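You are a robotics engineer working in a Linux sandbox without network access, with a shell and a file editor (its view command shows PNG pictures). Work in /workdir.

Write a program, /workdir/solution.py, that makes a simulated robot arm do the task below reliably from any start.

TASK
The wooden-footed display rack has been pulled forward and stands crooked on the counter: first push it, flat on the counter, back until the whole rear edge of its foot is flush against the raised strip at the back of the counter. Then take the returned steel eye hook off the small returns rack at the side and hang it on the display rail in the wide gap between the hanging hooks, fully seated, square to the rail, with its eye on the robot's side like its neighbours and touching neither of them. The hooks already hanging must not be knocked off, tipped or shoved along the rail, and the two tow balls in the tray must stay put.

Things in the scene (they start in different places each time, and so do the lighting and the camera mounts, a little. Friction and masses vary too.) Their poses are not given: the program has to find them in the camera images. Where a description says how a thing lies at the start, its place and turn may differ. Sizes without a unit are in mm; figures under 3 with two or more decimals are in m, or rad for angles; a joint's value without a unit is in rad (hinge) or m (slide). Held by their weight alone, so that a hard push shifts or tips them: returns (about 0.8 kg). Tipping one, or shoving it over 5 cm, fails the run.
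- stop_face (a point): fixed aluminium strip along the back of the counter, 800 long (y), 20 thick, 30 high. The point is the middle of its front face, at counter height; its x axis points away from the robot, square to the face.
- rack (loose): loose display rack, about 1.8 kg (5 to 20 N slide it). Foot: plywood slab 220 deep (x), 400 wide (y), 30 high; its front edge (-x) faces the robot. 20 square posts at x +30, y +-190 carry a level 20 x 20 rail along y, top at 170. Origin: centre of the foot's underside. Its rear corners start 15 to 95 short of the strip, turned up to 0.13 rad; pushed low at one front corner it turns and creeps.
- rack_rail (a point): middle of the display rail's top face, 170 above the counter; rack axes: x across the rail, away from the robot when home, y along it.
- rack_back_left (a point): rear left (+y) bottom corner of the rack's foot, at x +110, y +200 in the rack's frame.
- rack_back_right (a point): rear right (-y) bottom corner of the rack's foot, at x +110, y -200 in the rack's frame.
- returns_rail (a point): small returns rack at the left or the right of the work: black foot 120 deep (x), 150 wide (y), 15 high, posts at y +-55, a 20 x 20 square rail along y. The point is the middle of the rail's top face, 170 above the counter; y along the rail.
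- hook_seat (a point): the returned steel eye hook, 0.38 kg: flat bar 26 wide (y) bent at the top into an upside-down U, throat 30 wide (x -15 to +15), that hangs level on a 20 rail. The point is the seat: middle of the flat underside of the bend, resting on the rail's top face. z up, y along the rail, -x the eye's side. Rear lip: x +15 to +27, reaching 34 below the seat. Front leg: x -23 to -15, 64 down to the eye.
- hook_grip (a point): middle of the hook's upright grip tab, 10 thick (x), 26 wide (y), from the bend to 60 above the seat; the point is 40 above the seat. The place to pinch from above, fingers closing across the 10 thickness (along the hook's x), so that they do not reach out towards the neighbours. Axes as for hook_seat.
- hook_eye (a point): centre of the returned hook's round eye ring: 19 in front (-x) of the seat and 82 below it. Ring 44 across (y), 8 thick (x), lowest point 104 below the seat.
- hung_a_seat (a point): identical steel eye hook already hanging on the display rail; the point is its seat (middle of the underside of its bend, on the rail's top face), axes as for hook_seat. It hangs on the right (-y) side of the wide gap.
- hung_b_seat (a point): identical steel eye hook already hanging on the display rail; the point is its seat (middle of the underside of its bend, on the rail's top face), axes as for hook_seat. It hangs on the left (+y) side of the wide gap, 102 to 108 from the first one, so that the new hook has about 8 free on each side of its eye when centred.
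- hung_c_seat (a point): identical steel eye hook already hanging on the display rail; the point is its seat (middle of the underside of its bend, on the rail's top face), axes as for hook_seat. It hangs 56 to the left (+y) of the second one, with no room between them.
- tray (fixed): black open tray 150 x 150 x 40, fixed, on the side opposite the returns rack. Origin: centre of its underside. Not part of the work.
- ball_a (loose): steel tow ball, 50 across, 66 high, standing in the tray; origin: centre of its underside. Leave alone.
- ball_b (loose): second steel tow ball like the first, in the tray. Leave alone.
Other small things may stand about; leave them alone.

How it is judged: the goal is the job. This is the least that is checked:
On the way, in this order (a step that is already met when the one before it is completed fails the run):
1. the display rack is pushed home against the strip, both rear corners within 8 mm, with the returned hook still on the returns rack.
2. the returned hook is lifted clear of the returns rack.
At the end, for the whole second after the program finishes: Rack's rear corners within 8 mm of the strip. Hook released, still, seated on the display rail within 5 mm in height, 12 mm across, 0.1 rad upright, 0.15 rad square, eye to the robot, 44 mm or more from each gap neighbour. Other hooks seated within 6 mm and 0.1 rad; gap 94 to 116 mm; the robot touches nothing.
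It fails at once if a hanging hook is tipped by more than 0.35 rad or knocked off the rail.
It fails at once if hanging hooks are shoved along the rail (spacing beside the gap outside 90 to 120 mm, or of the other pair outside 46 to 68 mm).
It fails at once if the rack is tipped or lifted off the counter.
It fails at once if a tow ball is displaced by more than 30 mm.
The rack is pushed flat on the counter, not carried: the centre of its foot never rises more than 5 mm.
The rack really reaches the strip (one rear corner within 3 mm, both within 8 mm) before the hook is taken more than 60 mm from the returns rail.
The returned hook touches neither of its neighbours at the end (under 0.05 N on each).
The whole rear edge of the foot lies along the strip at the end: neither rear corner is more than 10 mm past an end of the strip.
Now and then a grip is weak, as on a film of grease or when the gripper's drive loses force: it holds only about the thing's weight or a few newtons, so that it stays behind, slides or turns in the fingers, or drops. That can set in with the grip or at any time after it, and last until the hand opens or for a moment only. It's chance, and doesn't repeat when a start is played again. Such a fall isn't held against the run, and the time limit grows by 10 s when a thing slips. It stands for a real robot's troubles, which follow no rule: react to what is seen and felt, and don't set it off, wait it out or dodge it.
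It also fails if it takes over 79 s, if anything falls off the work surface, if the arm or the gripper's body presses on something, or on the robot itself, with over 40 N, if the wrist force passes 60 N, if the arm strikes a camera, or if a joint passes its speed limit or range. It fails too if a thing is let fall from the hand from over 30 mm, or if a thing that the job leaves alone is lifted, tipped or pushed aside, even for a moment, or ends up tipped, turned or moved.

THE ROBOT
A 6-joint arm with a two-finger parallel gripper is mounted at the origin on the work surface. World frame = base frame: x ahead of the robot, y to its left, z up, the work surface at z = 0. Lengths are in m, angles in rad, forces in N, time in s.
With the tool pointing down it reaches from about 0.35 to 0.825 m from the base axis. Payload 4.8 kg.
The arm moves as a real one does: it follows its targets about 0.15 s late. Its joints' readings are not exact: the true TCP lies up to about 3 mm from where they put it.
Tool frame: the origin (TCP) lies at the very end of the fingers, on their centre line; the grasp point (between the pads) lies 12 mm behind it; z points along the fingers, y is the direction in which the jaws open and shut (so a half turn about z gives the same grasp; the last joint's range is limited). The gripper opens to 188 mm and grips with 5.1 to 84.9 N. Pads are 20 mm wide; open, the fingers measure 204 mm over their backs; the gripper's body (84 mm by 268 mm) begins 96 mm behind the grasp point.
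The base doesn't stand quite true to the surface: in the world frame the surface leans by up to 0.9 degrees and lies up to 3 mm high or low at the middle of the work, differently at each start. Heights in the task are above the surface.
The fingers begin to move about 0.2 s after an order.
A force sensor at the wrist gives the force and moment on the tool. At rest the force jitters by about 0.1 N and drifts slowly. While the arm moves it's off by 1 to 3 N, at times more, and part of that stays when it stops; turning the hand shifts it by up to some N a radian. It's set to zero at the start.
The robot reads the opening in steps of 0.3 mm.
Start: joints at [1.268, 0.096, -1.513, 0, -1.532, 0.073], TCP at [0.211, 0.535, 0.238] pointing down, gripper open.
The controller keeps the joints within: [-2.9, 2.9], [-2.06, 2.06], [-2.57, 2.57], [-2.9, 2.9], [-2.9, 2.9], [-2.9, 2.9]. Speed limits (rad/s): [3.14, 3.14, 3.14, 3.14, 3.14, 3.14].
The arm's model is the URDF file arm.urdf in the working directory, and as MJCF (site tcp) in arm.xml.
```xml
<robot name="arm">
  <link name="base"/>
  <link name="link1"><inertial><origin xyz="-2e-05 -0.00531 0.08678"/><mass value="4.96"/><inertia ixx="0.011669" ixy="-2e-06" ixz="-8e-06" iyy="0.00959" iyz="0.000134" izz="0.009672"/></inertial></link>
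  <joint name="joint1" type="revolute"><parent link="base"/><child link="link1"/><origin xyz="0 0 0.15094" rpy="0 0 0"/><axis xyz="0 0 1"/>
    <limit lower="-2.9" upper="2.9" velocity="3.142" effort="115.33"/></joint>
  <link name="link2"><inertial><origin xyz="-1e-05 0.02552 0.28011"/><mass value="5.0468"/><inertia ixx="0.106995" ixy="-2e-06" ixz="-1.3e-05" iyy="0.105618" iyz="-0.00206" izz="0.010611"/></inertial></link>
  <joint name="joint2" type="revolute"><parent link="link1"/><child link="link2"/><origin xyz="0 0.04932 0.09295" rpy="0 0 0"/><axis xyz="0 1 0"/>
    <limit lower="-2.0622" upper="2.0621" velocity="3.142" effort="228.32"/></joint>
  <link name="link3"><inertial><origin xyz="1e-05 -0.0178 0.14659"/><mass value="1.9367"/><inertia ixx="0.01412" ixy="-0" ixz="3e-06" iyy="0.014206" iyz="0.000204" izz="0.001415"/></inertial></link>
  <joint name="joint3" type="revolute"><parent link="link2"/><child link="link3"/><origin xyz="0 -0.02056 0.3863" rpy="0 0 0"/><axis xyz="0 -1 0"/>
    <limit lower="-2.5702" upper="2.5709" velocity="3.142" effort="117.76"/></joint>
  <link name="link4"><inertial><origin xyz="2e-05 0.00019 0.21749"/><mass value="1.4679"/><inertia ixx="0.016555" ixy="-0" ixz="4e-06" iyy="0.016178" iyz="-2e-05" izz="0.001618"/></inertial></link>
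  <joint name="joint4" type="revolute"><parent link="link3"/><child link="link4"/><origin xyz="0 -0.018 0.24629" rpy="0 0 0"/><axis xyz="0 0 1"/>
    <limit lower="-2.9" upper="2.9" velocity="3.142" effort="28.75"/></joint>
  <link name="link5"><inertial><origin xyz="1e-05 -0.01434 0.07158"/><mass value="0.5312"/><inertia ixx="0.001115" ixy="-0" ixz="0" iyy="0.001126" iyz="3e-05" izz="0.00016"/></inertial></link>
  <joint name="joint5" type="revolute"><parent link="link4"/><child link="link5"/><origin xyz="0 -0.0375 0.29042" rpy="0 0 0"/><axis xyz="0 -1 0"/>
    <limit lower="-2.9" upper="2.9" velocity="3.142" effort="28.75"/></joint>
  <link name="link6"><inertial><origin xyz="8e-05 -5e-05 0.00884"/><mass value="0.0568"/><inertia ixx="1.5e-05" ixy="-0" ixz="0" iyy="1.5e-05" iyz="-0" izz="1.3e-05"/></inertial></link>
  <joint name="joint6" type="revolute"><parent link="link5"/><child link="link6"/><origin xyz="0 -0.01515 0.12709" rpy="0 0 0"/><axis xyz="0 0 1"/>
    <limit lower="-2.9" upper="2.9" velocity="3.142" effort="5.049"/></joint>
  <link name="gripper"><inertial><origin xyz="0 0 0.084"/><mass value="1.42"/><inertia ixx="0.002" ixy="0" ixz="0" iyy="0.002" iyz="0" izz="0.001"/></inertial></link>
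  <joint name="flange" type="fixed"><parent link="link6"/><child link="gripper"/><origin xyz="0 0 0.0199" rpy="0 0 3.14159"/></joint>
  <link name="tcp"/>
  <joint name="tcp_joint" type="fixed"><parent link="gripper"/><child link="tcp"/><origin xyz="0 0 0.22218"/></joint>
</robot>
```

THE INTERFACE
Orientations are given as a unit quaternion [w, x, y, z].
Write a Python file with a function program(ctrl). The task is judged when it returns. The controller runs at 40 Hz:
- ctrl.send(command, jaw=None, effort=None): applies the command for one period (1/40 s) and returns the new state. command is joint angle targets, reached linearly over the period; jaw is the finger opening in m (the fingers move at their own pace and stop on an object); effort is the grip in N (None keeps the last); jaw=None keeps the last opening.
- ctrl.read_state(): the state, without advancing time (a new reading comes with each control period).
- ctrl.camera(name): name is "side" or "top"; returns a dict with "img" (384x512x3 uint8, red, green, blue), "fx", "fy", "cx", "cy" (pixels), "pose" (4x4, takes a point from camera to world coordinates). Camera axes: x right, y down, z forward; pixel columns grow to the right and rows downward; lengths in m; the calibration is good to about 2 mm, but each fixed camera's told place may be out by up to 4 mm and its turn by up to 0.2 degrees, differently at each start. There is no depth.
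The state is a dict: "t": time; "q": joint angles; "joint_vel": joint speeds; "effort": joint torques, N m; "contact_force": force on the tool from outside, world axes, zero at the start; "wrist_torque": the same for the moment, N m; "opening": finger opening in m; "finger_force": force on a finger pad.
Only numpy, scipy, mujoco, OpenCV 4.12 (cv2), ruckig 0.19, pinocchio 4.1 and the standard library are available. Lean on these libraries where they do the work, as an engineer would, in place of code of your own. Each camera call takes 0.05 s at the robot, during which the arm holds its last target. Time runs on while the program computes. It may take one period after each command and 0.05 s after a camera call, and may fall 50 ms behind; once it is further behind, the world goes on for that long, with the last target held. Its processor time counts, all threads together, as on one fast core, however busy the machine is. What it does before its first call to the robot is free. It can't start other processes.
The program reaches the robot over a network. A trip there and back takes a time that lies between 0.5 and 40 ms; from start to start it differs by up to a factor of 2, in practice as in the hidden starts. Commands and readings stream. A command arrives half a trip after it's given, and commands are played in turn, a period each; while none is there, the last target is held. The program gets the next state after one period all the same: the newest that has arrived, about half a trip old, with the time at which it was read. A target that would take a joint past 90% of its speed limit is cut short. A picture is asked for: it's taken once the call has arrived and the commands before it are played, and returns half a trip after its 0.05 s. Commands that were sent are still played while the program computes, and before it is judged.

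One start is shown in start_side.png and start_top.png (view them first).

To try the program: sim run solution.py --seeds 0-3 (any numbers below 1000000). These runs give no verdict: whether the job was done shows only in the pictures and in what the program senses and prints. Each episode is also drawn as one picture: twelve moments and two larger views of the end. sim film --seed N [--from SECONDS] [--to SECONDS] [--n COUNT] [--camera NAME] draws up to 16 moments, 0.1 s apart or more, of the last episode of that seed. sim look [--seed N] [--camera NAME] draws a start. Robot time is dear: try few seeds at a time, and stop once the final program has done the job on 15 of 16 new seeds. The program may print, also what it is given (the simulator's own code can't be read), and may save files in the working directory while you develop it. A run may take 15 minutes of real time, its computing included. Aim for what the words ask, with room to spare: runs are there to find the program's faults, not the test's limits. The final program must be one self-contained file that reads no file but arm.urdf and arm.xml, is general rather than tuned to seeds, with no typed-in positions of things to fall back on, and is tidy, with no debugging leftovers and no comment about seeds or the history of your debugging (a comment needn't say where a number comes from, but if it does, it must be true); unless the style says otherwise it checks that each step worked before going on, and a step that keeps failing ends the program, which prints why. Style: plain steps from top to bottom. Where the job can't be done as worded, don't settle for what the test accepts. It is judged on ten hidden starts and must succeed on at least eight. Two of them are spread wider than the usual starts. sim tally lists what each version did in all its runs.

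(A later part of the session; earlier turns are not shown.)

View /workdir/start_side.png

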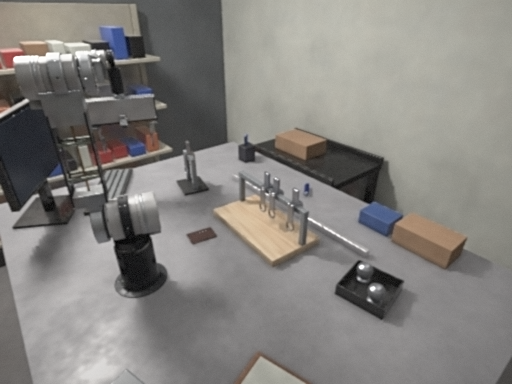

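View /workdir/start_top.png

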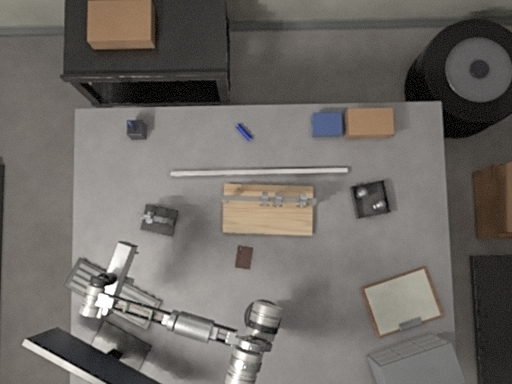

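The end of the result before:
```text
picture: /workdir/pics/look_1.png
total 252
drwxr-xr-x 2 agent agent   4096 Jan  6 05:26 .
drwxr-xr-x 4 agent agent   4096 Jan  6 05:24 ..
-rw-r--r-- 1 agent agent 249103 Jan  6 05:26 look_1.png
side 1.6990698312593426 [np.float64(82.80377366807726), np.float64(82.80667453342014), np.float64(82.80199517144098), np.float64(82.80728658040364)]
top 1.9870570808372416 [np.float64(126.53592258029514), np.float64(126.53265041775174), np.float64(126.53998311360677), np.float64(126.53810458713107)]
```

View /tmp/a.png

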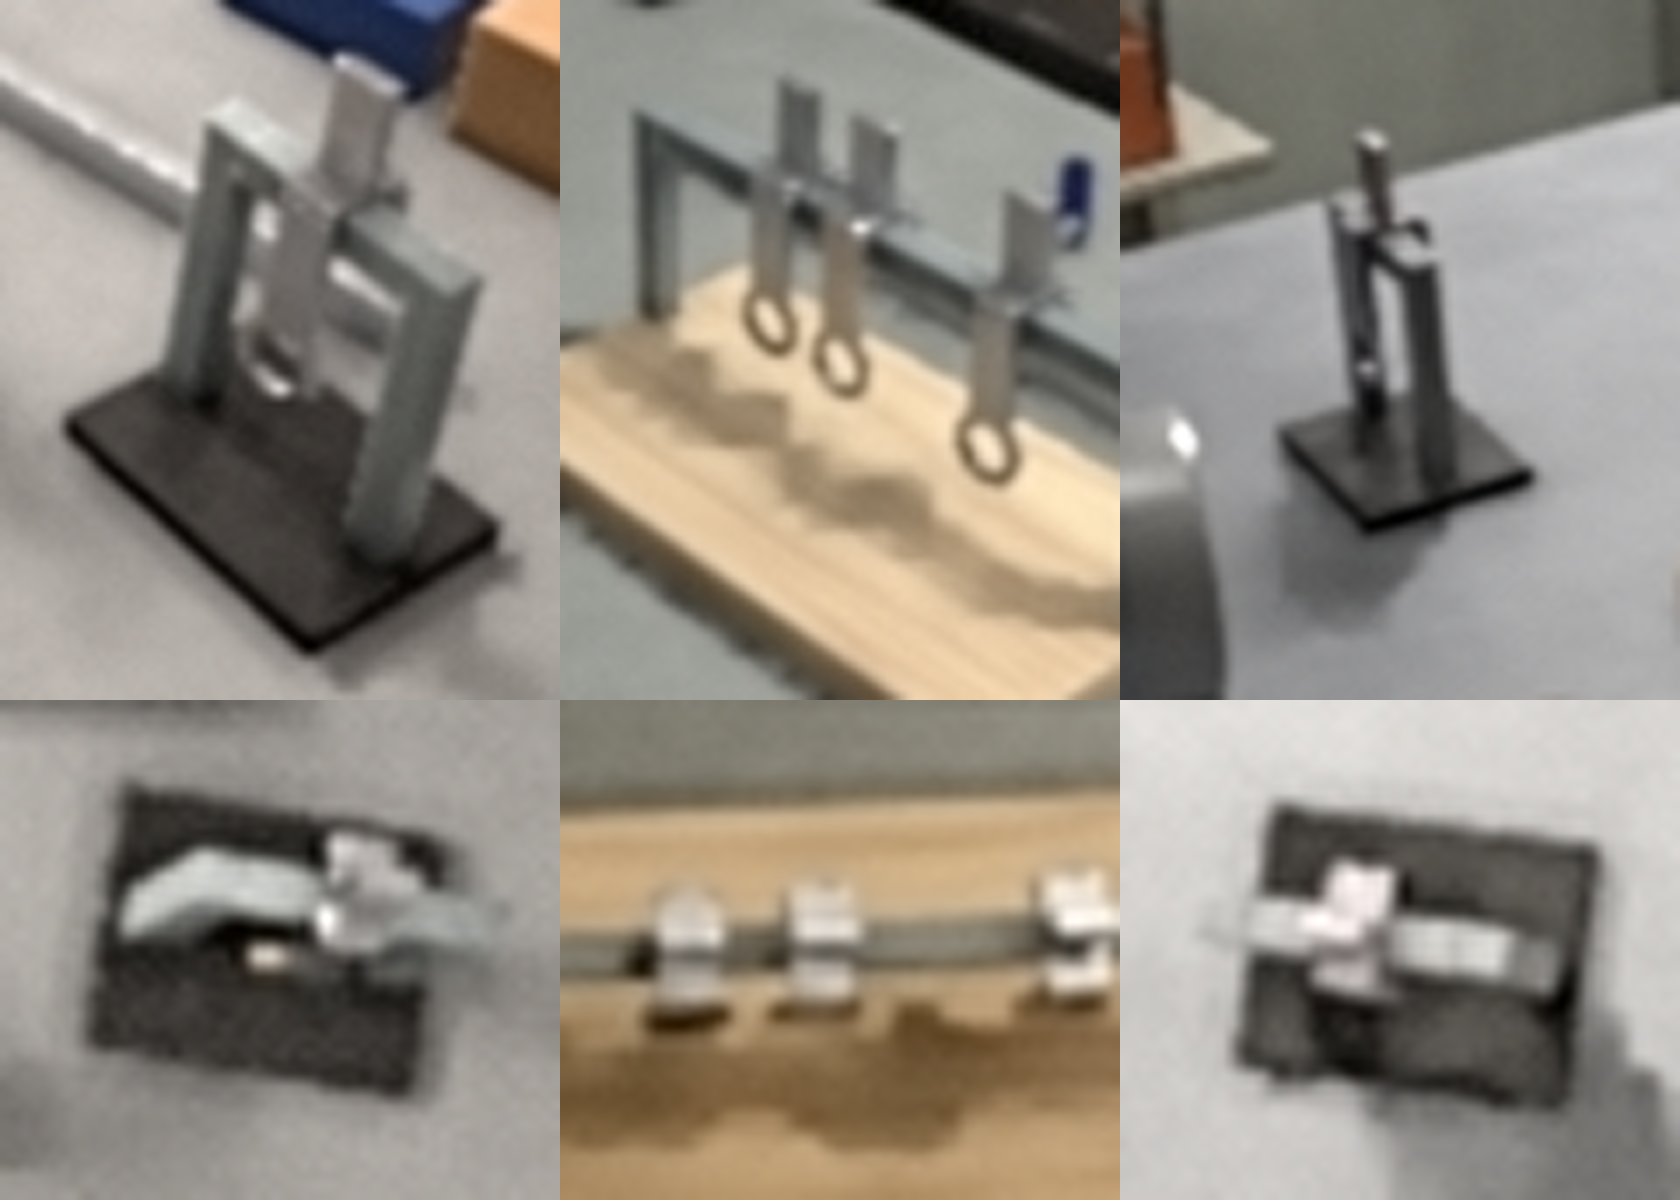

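```bash
cd /workdir; cat > vis.py <<'E'
import cv2
import numpy as np
from scipy.optimize import least_squares

cv2.setNumThreads(1)

# Sizes from the task description, in m.
RAIL_TOP = 0.170
FOOT_TOP = 0.030
FOOT_HALF = np.array([0.110, 0.200])
RAIL_X = 0.030


class Failure(Exception):
    """A step that could not be done; the message says why."""


def frame(x, y, yaw, z=0.0):
    """4x4 pose of a thing that stands upright."""
    c, s = np.cos(yaw), np.sin(yaw)
    return np.array([[c, -s, 0, x], [s, c, 0, y], [0, 0, 1, z], [0, 0, 0, 1.0]])


def at(pose, x, y, z):
    """World position of a point given in a thing's frame."""
    return pose[:3, :3] @ [x, y, z] + pose[:3, 3]


# ---------------------------------------------------------------- shapes
# A shape is a list of flat faces (name, corners, normal) in drawing order, far to near.
# Faces of the same name get the same colour.

def box(name, xs, ys, zs):
    """The five faces of a box that can be seen from above; its extents are in mm."""
    (x0, x1), (y0, y1), (z0, z1) = np.array([xs, ys, zs]) / 1000
    return [(name + " front", [(x0, y0, z0), (x0, y1, z0), (x0, y1, z1), (x0, y0, z1)], (-1, 0, 0)),
            (name + " back", [(x1, y0, z0), (x1, y1, z0), (x1, y1, z1), (x1, y0, z1)], (1, 0, 0)),
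            (name + " right", [(x0, y0, z0), (x1, y0, z0), (x1, y0, z1), (x0, y0, z1)], (0, -1, 0)),
            (name + " left", [(x0, y1, z0), (x1, y1, z0), (x1, y1, z1), (x0, y1, z1)], (0, 1, 0)),
            (name + " top", [(x0, y0, z1), (x1, y0, z1), (x1, y1, z1), (x0, y1, z1)], (0, 0, 1))]


def eye_ring():
    faces = []
    turns = np.linspace(0, 2 * np.pi, 11)
    for x in (-0.017, -0.021):
        for a, b in zip(turns, turns[1:]):
            corners = [(x, r * np.cos(t), r * np.sin(t) - 0.082) for r, t in ((0.015, a), (0.022, a), (0.022, b), (0.015, b))]
            faces.append(("eye", corners, (0, 0, 0)))
    return faces


class Shape:
    def __init__(self, *parts):
        faces = sum(parts, [])
        self.names = [f[0] for f in faces]
        self.corners = np.array([f[1] for f in faces], float)
        self.normals = np.array([f[2] for f in faces], float)


def gantry(x, half, foot_top):
    return (box("post", (x - 10, x + 10), (half - 20, half), (foot_top, 150))
            + box("post", (x - 10, x + 10), (-half, 20 - half), (foot_top, 150))
            + box("rail", (x - 10, x + 10), (-half, half), (150, 170)))


STRIP = Shape(box("strip", (0, 20), (-400, 400), (0, 30)))
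RACK_FOOT = Shape(box("foot", (-110, 110), (-200, 200), (0, 30)))
RACK_GANTRY = Shape(gantry(30, 200, 30))
RETURNS_FOOT = Shape(box("foot", (-60, 60), (-75, 75), (0, 15)))
RETURNS_GANTRY = Shape(gantry(0, 65, 15))
HOOK_LIP = Shape(box("lip", (15, 27), (-13, 13), (-34, 0)))
HOOK = Shape(eye_ring(), box("hook", (-23, -15), (-13, 13), (-64, 0)),
             box("hook", (-23, 27), (-13, 13), (0, 8)), box("tab", (-5, 5), (-13, 13), (8, 60)))


def hung(base, foot, gantry_shape, seats):
    """A rack with hooks at the given (x, y) seats, as a list of (shape, pose)."""
    hooks = [base @ frame(x, y, 0, RAIL_TOP) for x, y in sorted(seats, key=lambda s: -s[1])]
    return [(foot, base)] + [(HOOK_LIP, h) for h in hooks] + [(gantry_shape, base)] + [(HOOK, h) for h in hooks]


def strip_scene(p):
    return [(STRIP, frame(*p))]


def rack_scene(p):
    """p: x, y, yaw of the rack, then y of each hook on its rail."""
    return hung(frame(*p[:3]), RACK_FOOT, RACK_GANTRY, [(RAIL_X, y) for y in p[3:]])


def returns_scene(p):
    """p: x, y, yaw of the returns rack, then y of the hook on its rail, if there is one."""
    return hung(frame(*p[:3]), RETURNS_FOOT, RETURNS_GANTRY, [(0, y) for y in p[3:]])


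# ---------------------------------------------------------------- vision

class View:
    """The mean of a few pictures from one camera, with its calibration."""

    def __init__(self, shots):
        c = shots[0]
        self.img = np.mean([s["img"] for s in shots], axis=0).astype(np.float32)
        self.eye = c["pose"][:3, 3]
        k = np.array([[c["fx"], 0, c["cx"]], [0, c["fy"], c["cy"]], [0, 0, 1]])
        self.matrix = k @ np.linalg.inv(c["pose"])[:3]

    def pixels(self, points):
        h = points @ self.matrix[:, :3].T + self.matrix[:, 3]
        return h[..., :2] / h[..., 2:]

    def plan(self, image, pose, half, cell):
        """The image redrawn on the xy plane of pose (rows x, columns y), and the cells' coordinates."""
        xs, ys = (np.arange(-round(h / cell), round(h / cell) + 1) * cell for h in half)
        to_plane = np.array([[0, cell, xs[0]], [cell, 0, ys[0]], [0, 0, 0], [0, 0, 1]])
        warped = cv2.warpPerspective(image, self.matrix @ pose @ to_plane, (len(ys), len(xs)),
                                     flags=cv2.INTER_LINEAR | cv2.WARP_INVERSE_MAP, borderMode=cv2.BORDER_REPLICATE)
        return warped, xs, ys


class Patch:
    """The part of a view around a scene, to be compared with drawings of that scene."""
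    FINE = 4
    # Brightness counts less than the two colour differences, because shadows change mostly the former.
    CHANNELS = np.array([[1 / 3, 1 / 3, 1 / 3], [1, 0, -1], [-0.5, 1, -0.5]], np.float32)

    def __init__(self, view, scene, margin=6):
        self.view = view
        points = np.vstack([view.pixels(s.corners @ t[:3, :3].T + t[:3, 3]).reshape(-1, 2) for s, t in scene])
        self.low = np.maximum(points.min(axis=0).astype(int) - margin, 0)
        high = np.minimum(points.max(axis=0).astype(int) + margin + 1, view.img.shape[1::-1])
        crop = view.img[self.low[1]:high[1], self.low[0]:high[0]]
        self.size = crop.shape[:2]
        self.labels = {n: i + 1 for i, n in enumerate(sorted({n for s, _ in scene for n in s.names}))}
        near = cv2.resize(self.draw(scene), self.size[::-1], interpolation=cv2.INTER_NEAREST) > 0
        self.used = np.flatnonzero(cv2.dilate(near.astype(np.uint8), np.ones((2 * margin - 3,) * 2, np.uint8)))
        self.target = self.detail(crop @ self.CHANNELS.T * (120 / np.median(crop)))
        rows, cols = np.indices(np.array(self.size) * self.FINE) // self.FINE
        self.bins = ((rows * self.size[1] + cols) * (len(self.labels) + 1)).ravel()
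        self.weight = np.ones(len(self.used), np.float32)

    def detail(self, image):
        """What is left of an image without its slow shading, at the used pixels."""
        return (image - cv2.GaussianBlur(image, (9, 9), 2.0)).reshape(-1, image.shape[2])[self.used]

    def draw(self, scene, shift=(0, 0)):
        canvas = np.zeros(np.array(self.size) * self.FINE, np.uint8)
        for shape, pose in scene:
            corners = shape.corners @ pose[:3, :3].T + pose[:3, 3]
            facing = np.sum(shape.normals @ pose[:3, :3].T * (self.view.eye - corners[:, 0]), axis=1) >= 0
            fine = (self.view.pixels(corners) + shift - self.low + 0.5) * self.FINE - 0.5
            polygons = np.round(fine * 16).astype(np.int32)
            for i in np.flatnonzero(facing):
                cv2.fillConvexPoly(canvas, polygons[i], self.labels[shape.names[i]], shift=4)
        return canvas

    def misfit(self, scene, shift=(0, 0)):
        """Per-pixel difference between the picture and the scene drawn in the best-fitting colours."""
        n = len(self.labels) + 1
        cover = np.bincount(self.bins + self.draw(scene, shift).ravel(), minlength=n * self.size[0] * self.size[1])
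        cover = cover.astype(np.float32).reshape(*self.size, n)[..., 1:] / self.FINE ** 2
        basis = self.detail(cv2.GaussianBlur(cover, (3, 3), BLUR))
        weighted = basis.T * self.weight
        colours = np.linalg.solve(weighted @ basis + 0.02 * np.eye(n - 1, dtype=np.float32), weighted @ self.target)
        return self.target - basis @ colours

    def reweigh(self, scene, shift=(0, 0)):
        """Play down the pixels that the scene does not explain: glints, shadow edges, other things."""
        self.weight = 1 / (1 + np.sum(self.misfit(scene, shift) ** 2, axis=1) / 8.0 ** 2)

    def residual(self, scene, shift=(0, 0)):
        return (self.misfit(scene, shift) * np.sqrt(self.weight)[:, None]).ravel()

    def cost(self, scene, shift=(0, 0)):
        return np.sum(np.log1p(np.sum(self.misfit(scene, shift) ** 2, axis=1) / 8.0 ** 2))

BLUR = 0.6


def refine(patch, scene_of, guess, rounds=3):
    """The scene parameters (x, y, yaw, ...) near the guess whose drawing best matches the patch."""
    p = np.array(guess, float)
    step = np.full(len(p), 0.0015)
    step[2] = 0.012

    def residual(q):
        return patch.residual(scene_of(q))

    def slope(q):
        return np.column_stack([(residual(q + d) - residual(q - d)) / (2 * d.sum()) for d in np.diag(step)])

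    for _ in range(rounds):
        p = least_squares(residual, p, slope, x_scale=step, method="lm", max_nfev=3).x
        patch.reweigh(scene_of(p))
    return p


def block_mean(image, cell, dx, dy):
    return cv2.blur(image, (2 * round(dy / cell / 2) + 1, 2 * round(dx / cell / 2) + 1))


def best_place(score_at, poses):
    """Highest score over several turned planes: (score, [x, y, yaw])."""
    best = (-np.inf, None)
    for pose in poses:
        score, xs, ys = score_at(pose)
        i, j = np.unravel_index(np.argmax(score), score.shape)
        if score[i, j] > best[0]:
            best = (score[i, j], [*at(pose, xs[i], ys[j], 0)[:2], np.arctan2(pose[1, 0], pose[0, 0])])
    return best


CELL = 0.004
REACH_CENTRE, REACH_HALF = 0.58, (0.40, 0.80)


def spot_rack(top):
    """Rough pose of the rack: a wood-coloured rectangle of the foot's size."""
    warmth = (top.img[..., 0] - top.img[..., 2]) / (top.img.sum(axis=2) + 30)
    wood = np.clip((warmth - np.median(warmth)) / 0.08, 0, 1)

    def score_at(pose):
        plan, xs, ys = top.plan(wood, pose, REACH_HALF, CELL)
        return 2 * block_mean(plan, CELL, 0.22, 0.40) - 1.3 * block_mean(plan, CELL, 0.26, 0.44), xs, ys

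    score, place = best_place(score_at, [frame(REACH_CENTRE, 0, yaw, FOOT_TOP) for yaw in np.arange(-0.4, 0.41, 0.02)])
    return score, place


def spot_hooks(top, rack, count=3):
    """Rough y of the three hanging hooks: where steel hides the wood on both sides of the rail."""
    warmth = (top.img[..., 0] - top.img[..., 2]) / (top.img.sum(axis=2) + 30)
    plan, xs, ys = top.plan(warmth, frame(*rack[:3]) @ frame(RAIL_X, 0, 0, RAIL_TOP), (0.026, 0.19), 0.002)
    profile = block_mean(plan[np.abs(xs) > 0.013].mean(axis=0, keepdims=True), 0.002, 0, 0.024)[0]
    starts = ys[(ys > -0.175) & (ys < 0.015)]
    pattern = np.array([0, 0.105, 0.161])
    return pattern + min(starts, key=lambda y: np.interp(y + pattern, ys, profile).sum())


def spot_strip(top, rack):
    """Rough pose of the strip: a long bright line behind the rack."""
    grey = np.log(top.img.mean(axis=2) + 10)
    behind = at(frame(*rack[:3]), 0.20, 0, 0)

    def score_at(pose):
        plan, xs, ys = top.plan(grey, pose, (0.11, 0.65), CELL)
        line = block_mean(plan, CELL, 0.012, 0)
        ridge = np.clip(line - np.maximum(np.roll(line, 5, axis=0), np.roll(line, -5, axis=0)), -0.1, 0.1)
        return block_mean(ridge, CELL, 0.008, 0.80)[5:-5, 90:-90], xs[5:-5] - 0.010, ys[90:-90]

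    return best_place(score_at, [frame(*behind[:2], rack[2] + d, 0.030) for d in np.arange(-0.25, 0.251, 0.01)])


def spot_returns(top, rack, side):
    """Rough pose of the returns rack on one side: a dark foot with a lighter rail above it."""
    grey = np.log(top.img.mean(axis=2) + 10)
    centre = at(frame(*rack[:3]), 0, side * 0.50, 0)

    def score_at(pose):
        plan, xs, ys = top.plan(grey, pose, (0.36, 0.36), CELL)
        high = top.plan(grey, pose @ frame(0, 0, 0, RAIL_TOP - 0.015), (0.36, 0.36), CELL)[0]
        across, along = block_mean(plan, CELL, 0.008, 0.13), block_mean(plan, CELL, 0.10, 0.008)
        edges = [np.roll(image, sign * (n + 2), axis) - np.roll(image, sign * (n - 2), axis)
                 for image, n, axis in ((across, 15, 0), (along, 19, 1)) for sign in (-1, 1)]
        rail = block_mean(high, CELL, 0.012, 0.11)
        ridge = rail - (np.roll(rail, 6, axis=0) + np.roll(rail, -6, axis=0)) / 2
        score = np.mean(edges, axis=0) + np.min(edges, axis=0) + ridge
        return score[25:-25, 25:-25], xs[25:-25], ys[25:-25]

    return best_place(score_at, [frame(*centre[:2], yaw, 0.015) for yaw in np.arange(-0.7, 0.71, 0.05)])
E
cat > tv.py <<'E'
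import os; os.environ['OMP_NUM_THREADS']=os.environ['OPENBLAS_NUM_THREADS']='1'
import pickle,time,glob,sys
from vis import *
np.set_printoptions(precision=4,suppress=True,linewidth=170)
def show(patch,scene,k=6,shift=(0,0)):
    crop=patch.view.img[patch.low[1]:patch.low[1]+patch.size[0],patch.low[0]:patch.low[0]+patch.size[1],::-1]
    crop=np.clip(crop*130/np.median(crop),0,255).astype(np.uint8)
    im=cv2.resize(crop,None,fx=k,fy=k,interpolation=cv2.INTER_CUBIC)
    f=patch.FINE; patch.FINE=k; c=patch.draw(scene,shift); patch.FINE=f
    e=(c!=np.roll(c,1,0))|(c!=np.roll(c,1,1)); im[e]=im[e]*0.4+np.array([0,0,150]); return im
def tile(ims,n):
    h=max(i.shape[0] for i in ims); w=max(i.shape[1] for i in ims)
    ims=[cv2.copyMakeBorder(i,0,h-i.shape[0],0,w-i.shape[1],0) for i in ims]
    while len(ims)%n: ims.append(ims[0]*0)
    return np.vstack([np.hstack(ims[i:i+n]) for i in range(0,len(ims),n)])
if __name__=='__main__':
  A=[];B=[]
  for i in [0,1,2]+list(range(4,15)):
    d=pickle.load(open(f'data/s{i}.pkl','rb')); top=View(d['top']); side=View(d['side'])
    t=time.time(); s,r=spot_rack(top); h=spot_hooks(top,r); ss,st=spot_strip(top,r)
    c=[spot_returns(top,r,k) for k in (1,-1)]; t1=time.time()
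    g=np.r_[r,h]; P=Patch(top,rack_scene(g)); p=refine(P,rack_scene,g); A.append(show(P,rack_scene(p),5)); t2=time.time()
    S=Patch(top,strip_scene(st)); sp=refine(S,strip_scene,st)
    re=max(c)[1]; R=Patch(top,returns_scene(re+[0]))
    y=min(np.arange(-.03,.031,.005),key=lambda y:R.cost(returns_scene(re+[y]))); rp=refine(R,returns_scene,re+[y]); B.append(show(R,returns_scene(rp),7))
    print(i,'score %.2f %.3f %.2f %.2f'%(s,ss,c[0][0],c[1][0]),'t %.2f %.2f %.2f'%(t1-t,t2-t1,time.time()-t2))
    print('   rack',p,'d',p-g,'gaps',np.diff(p[3:])); print('   strip',sp,sp-st,'ret',rp,rp-(re+[y]))
  cv2.imwrite('/tmp/a.png',tile(A,3)); cv2.imwrite('/tmp/b.png',tile(B,5))
E
python tv.py
```

View /tmp/a.png

View /tmp/b.png

```text
0 score 0.69 0.099 1.05 0.64 t 0.12 0.18 0.07
   rack [ 0.5275 -0.0055  0.0247 -0.0815  0.0212  0.0743] d [-0.0006  0.0035  0.0047 -0.0015 -0.0038 -0.0067] gaps [0.1028 0.0531]
   strip [ 0.7052 -0.0377 -0.0043] [-0.001  -0.0006 -0.0043] ret [ 0.4212  0.4146 -0.0409  0.0139] [-0.0011 -0.001   0.0091 -0.0011]
1 score 0.67 0.098 0.70 1.04 t 0.10 0.22 0.09
   rack [ 0.5229  0.101   0.0878 -0.08    0.0242  0.0792] d [-0.0012  0.0052  0.0078 -0.006  -0.0068 -0.0078] gaps [0.1043 0.055 ]
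   strip [0.6746 0.1192 0.0035] [ 0.0011 -0.0007  0.0035] ret [ 0.5494 -0.3335 -0.1215  0.0014] [ 0.0024 -0.001  -0.0215  0.0014]
2 score 0.75 0.079 1.51 0.98 t 0.11 0.19 0.08
   rack [ 0.5363 -0.0652 -0.0042 -0.0574  0.0471  0.1025] d [ 0.0003  0.0028 -0.0042 -0.0034 -0.0039 -0.0045] gaps [0.1045 0.0554]
   strip [ 0.7014 -0.0231  0.0005] [-0.0046 -0.0031  0.0005] ret [ 0.3924  0.3949 -0.108  -0.0007] [ 0.0009  0.0007 -0.008  -0.0007]
4 score 0.71 0.100 0.94 1.21 t 0.10 0.19 0.08
   rack [ 0.4573 -0.071  -0.082  -0.1125 -0.0096  0.0452] d [-0.0003  0.0034 -0.002  -0.0025 -0.0046 -0.0058] gaps [0.1029 0.0548]
   strip [ 0.6334 -0.0792 -0.0012] [-0.0016 -0.0007 -0.0012] ret [ 0.5229 -0.4828 -0.1627 -0.0016] [ 0.0027  0.0004 -0.0127 -0.0016]
5 score 0.71 0.099 1.15 0.60 t 0.10 0.18 0.07
   rack [ 0.5155  0.1293  0.05   -0.0633  0.0433  0.0989] d [-0.0007  0.0009 -0.01   -0.0013  0.0003 -0.0001] gaps [0.1066 0.0556]
   strip [0.6836 0.0809 0.0034] [0.0018 0.0006 0.0034] ret [ 0.5203  0.442  -0.0258 -0.01  ] [-0.0007  0.0004  0.0242  0.    ]
6 score 0.76 0.099 1.29 0.93 t 0.09 0.26 0.08
   rack [ 0.4501  0.0808 -0.1275 -0.051   0.052   0.1088] d [ 0.0019  0.0045 -0.0075 -0.007  -0.009  -0.0082] gaps [0.103  0.0568]
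   strip [0.6223 0.1008 0.0005] [-0.0024  0.0004  0.0005] ret [ 0.4335  0.4796  0.2529 -0.0013] [ 0.0006  0.0004  0.0029 -0.0013]
7 score 0.76 0.099 0.95 1.34 t 0.11 0.21 0.09
   rack [ 0.566  -0.0231 -0.0189 -0.1321 -0.0284  0.0287] d [-0.0016 -0.0033  0.0011  0.0059  0.0046  0.0057] gaps [0.1037 0.0572]
   strip [ 0.7234 -0.0616 -0.0017] [ 0.0018  0.0021 -0.0017] ret [ 0.4816 -0.4969  0.0641 -0.0042] [ 0.0013 -0.0014  0.0141  0.0008]
8 score 0.67 0.096 0.82 1.04 t 0.12 0.21 0.08
   rack [ 0.5645  0.0399  0.0929 -0.1409 -0.0377  0.0175] d [ 0.      0.0052 -0.0071 -0.0029 -0.0047 -0.0055] gaps [0.1033 0.0551]
   strip [0.722  0.0167 0.0003] [ 0.0005 -0.0019  0.0003] ret [ 0.3861 -0.3148  0.1149  0.0091] [ 0.0004  0.0006 -0.0351 -0.0009]
9 score 0.72 0.098 1.23 0.64 t 0.11 0.21 0.09
   rack [ 0.5144 -0.043   0.0465 -0.0949  0.0088  0.0646] d [ 0.0006  0.0037  0.0065 -0.0029 -0.0042 -0.0044] gaps [0.1037 0.0557]
   strip [ 0.6875 -0.0444 -0.0026] [-0.0001 -0.0017 -0.0026] ret [ 0.4579  0.361   0.2079 -0.0076] [-0.0017  0.0007  0.0079 -0.0026]
10 score 0.74 0.100 1.23 0.73 t 0.11 0.25 0.09
   rack [ 0.54   -0.0263  0.0457 -0.0364  0.0686  0.124 ] d [-0.0008 -0.0047  0.0057  0.0056  0.0056  0.005 ] gaps [0.1051 0.0554]
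   strip [ 0.7139 -0.0127 -0.0005] [-0.0008  0.0009 -0.0005] ret [ 0.4884  0.3867 -0.1617  0.0036] [ 0.0017  0.0006 -0.0117 -0.0014]
11 score 0.68 0.096 1.56 0.89 t 0.11 0.20 0.08
   rack [ 0.4712  0.0593 -0.1075 -0.029   0.0753  0.1304] d [-0.0026 -0.0036 -0.0075  0.005   0.0043  0.0034] gaps [0.1044 0.0551]
   strip [0.6492 0.094  0.0021] [0.0024 0.0031 0.0021] ret [ 0.4541  0.4747  0.0198 -0.0063] [-0.0015  0.0023  0.0198 -0.0013]
12 score 0.74 0.098 0.43 1.03 t 0.11 0.21 0.07
   rack [ 0.5368 -0.1219  0.0308 -0.0363  0.0708  0.1255] d [-0.0002  0.0039 -0.0092 -0.0043 -0.0022 -0.0035] gaps [0.1071 0.0548]
   strip [ 0.7077 -0.0802  0.0008] [-0.0032 -0.0024  0.0008] ret [ 0.4458 -0.4601  0.0016 -0.0117] [ 0.0008  0.0013  0.0016 -0.0017]
13 score 0.64 0.100 0.90 1.40 t 0.10 0.21 0.09
   rack [ 0.505   0.0857  0.072  -0.0877  0.0148  0.0699] d [ 0.0024 -0.0019  0.012   0.0023 -0.0002 -0.0011] gaps [0.1024 0.0551]
   strip [0.6617 0.0714 0.003 ] [-0.0026 -0.0001  0.003 ] ret [ 0.491  -0.3158 -0.109  -0.0107] [ 0.0009 -0.001  -0.009  -0.0007]
14 score 0.65 0.100 0.88 0.57 t 0.11 0.25 0.09
   rack [ 0.4878 -0.0776  0.0569 -0.095   0.0112  0.0669] d [ 0.0035 -0.0037 -0.0031  0.005   0.0062  0.0059] gaps [0.1062 0.0556]
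   strip [ 0.6673 -0.0877  0.0004] [-0.0024  0.002   0.0104] ret [ 0.4426  0.3537  0.2168 -0.0065] [-0.0017 -0.0001  0.0168 -0.0015]
```

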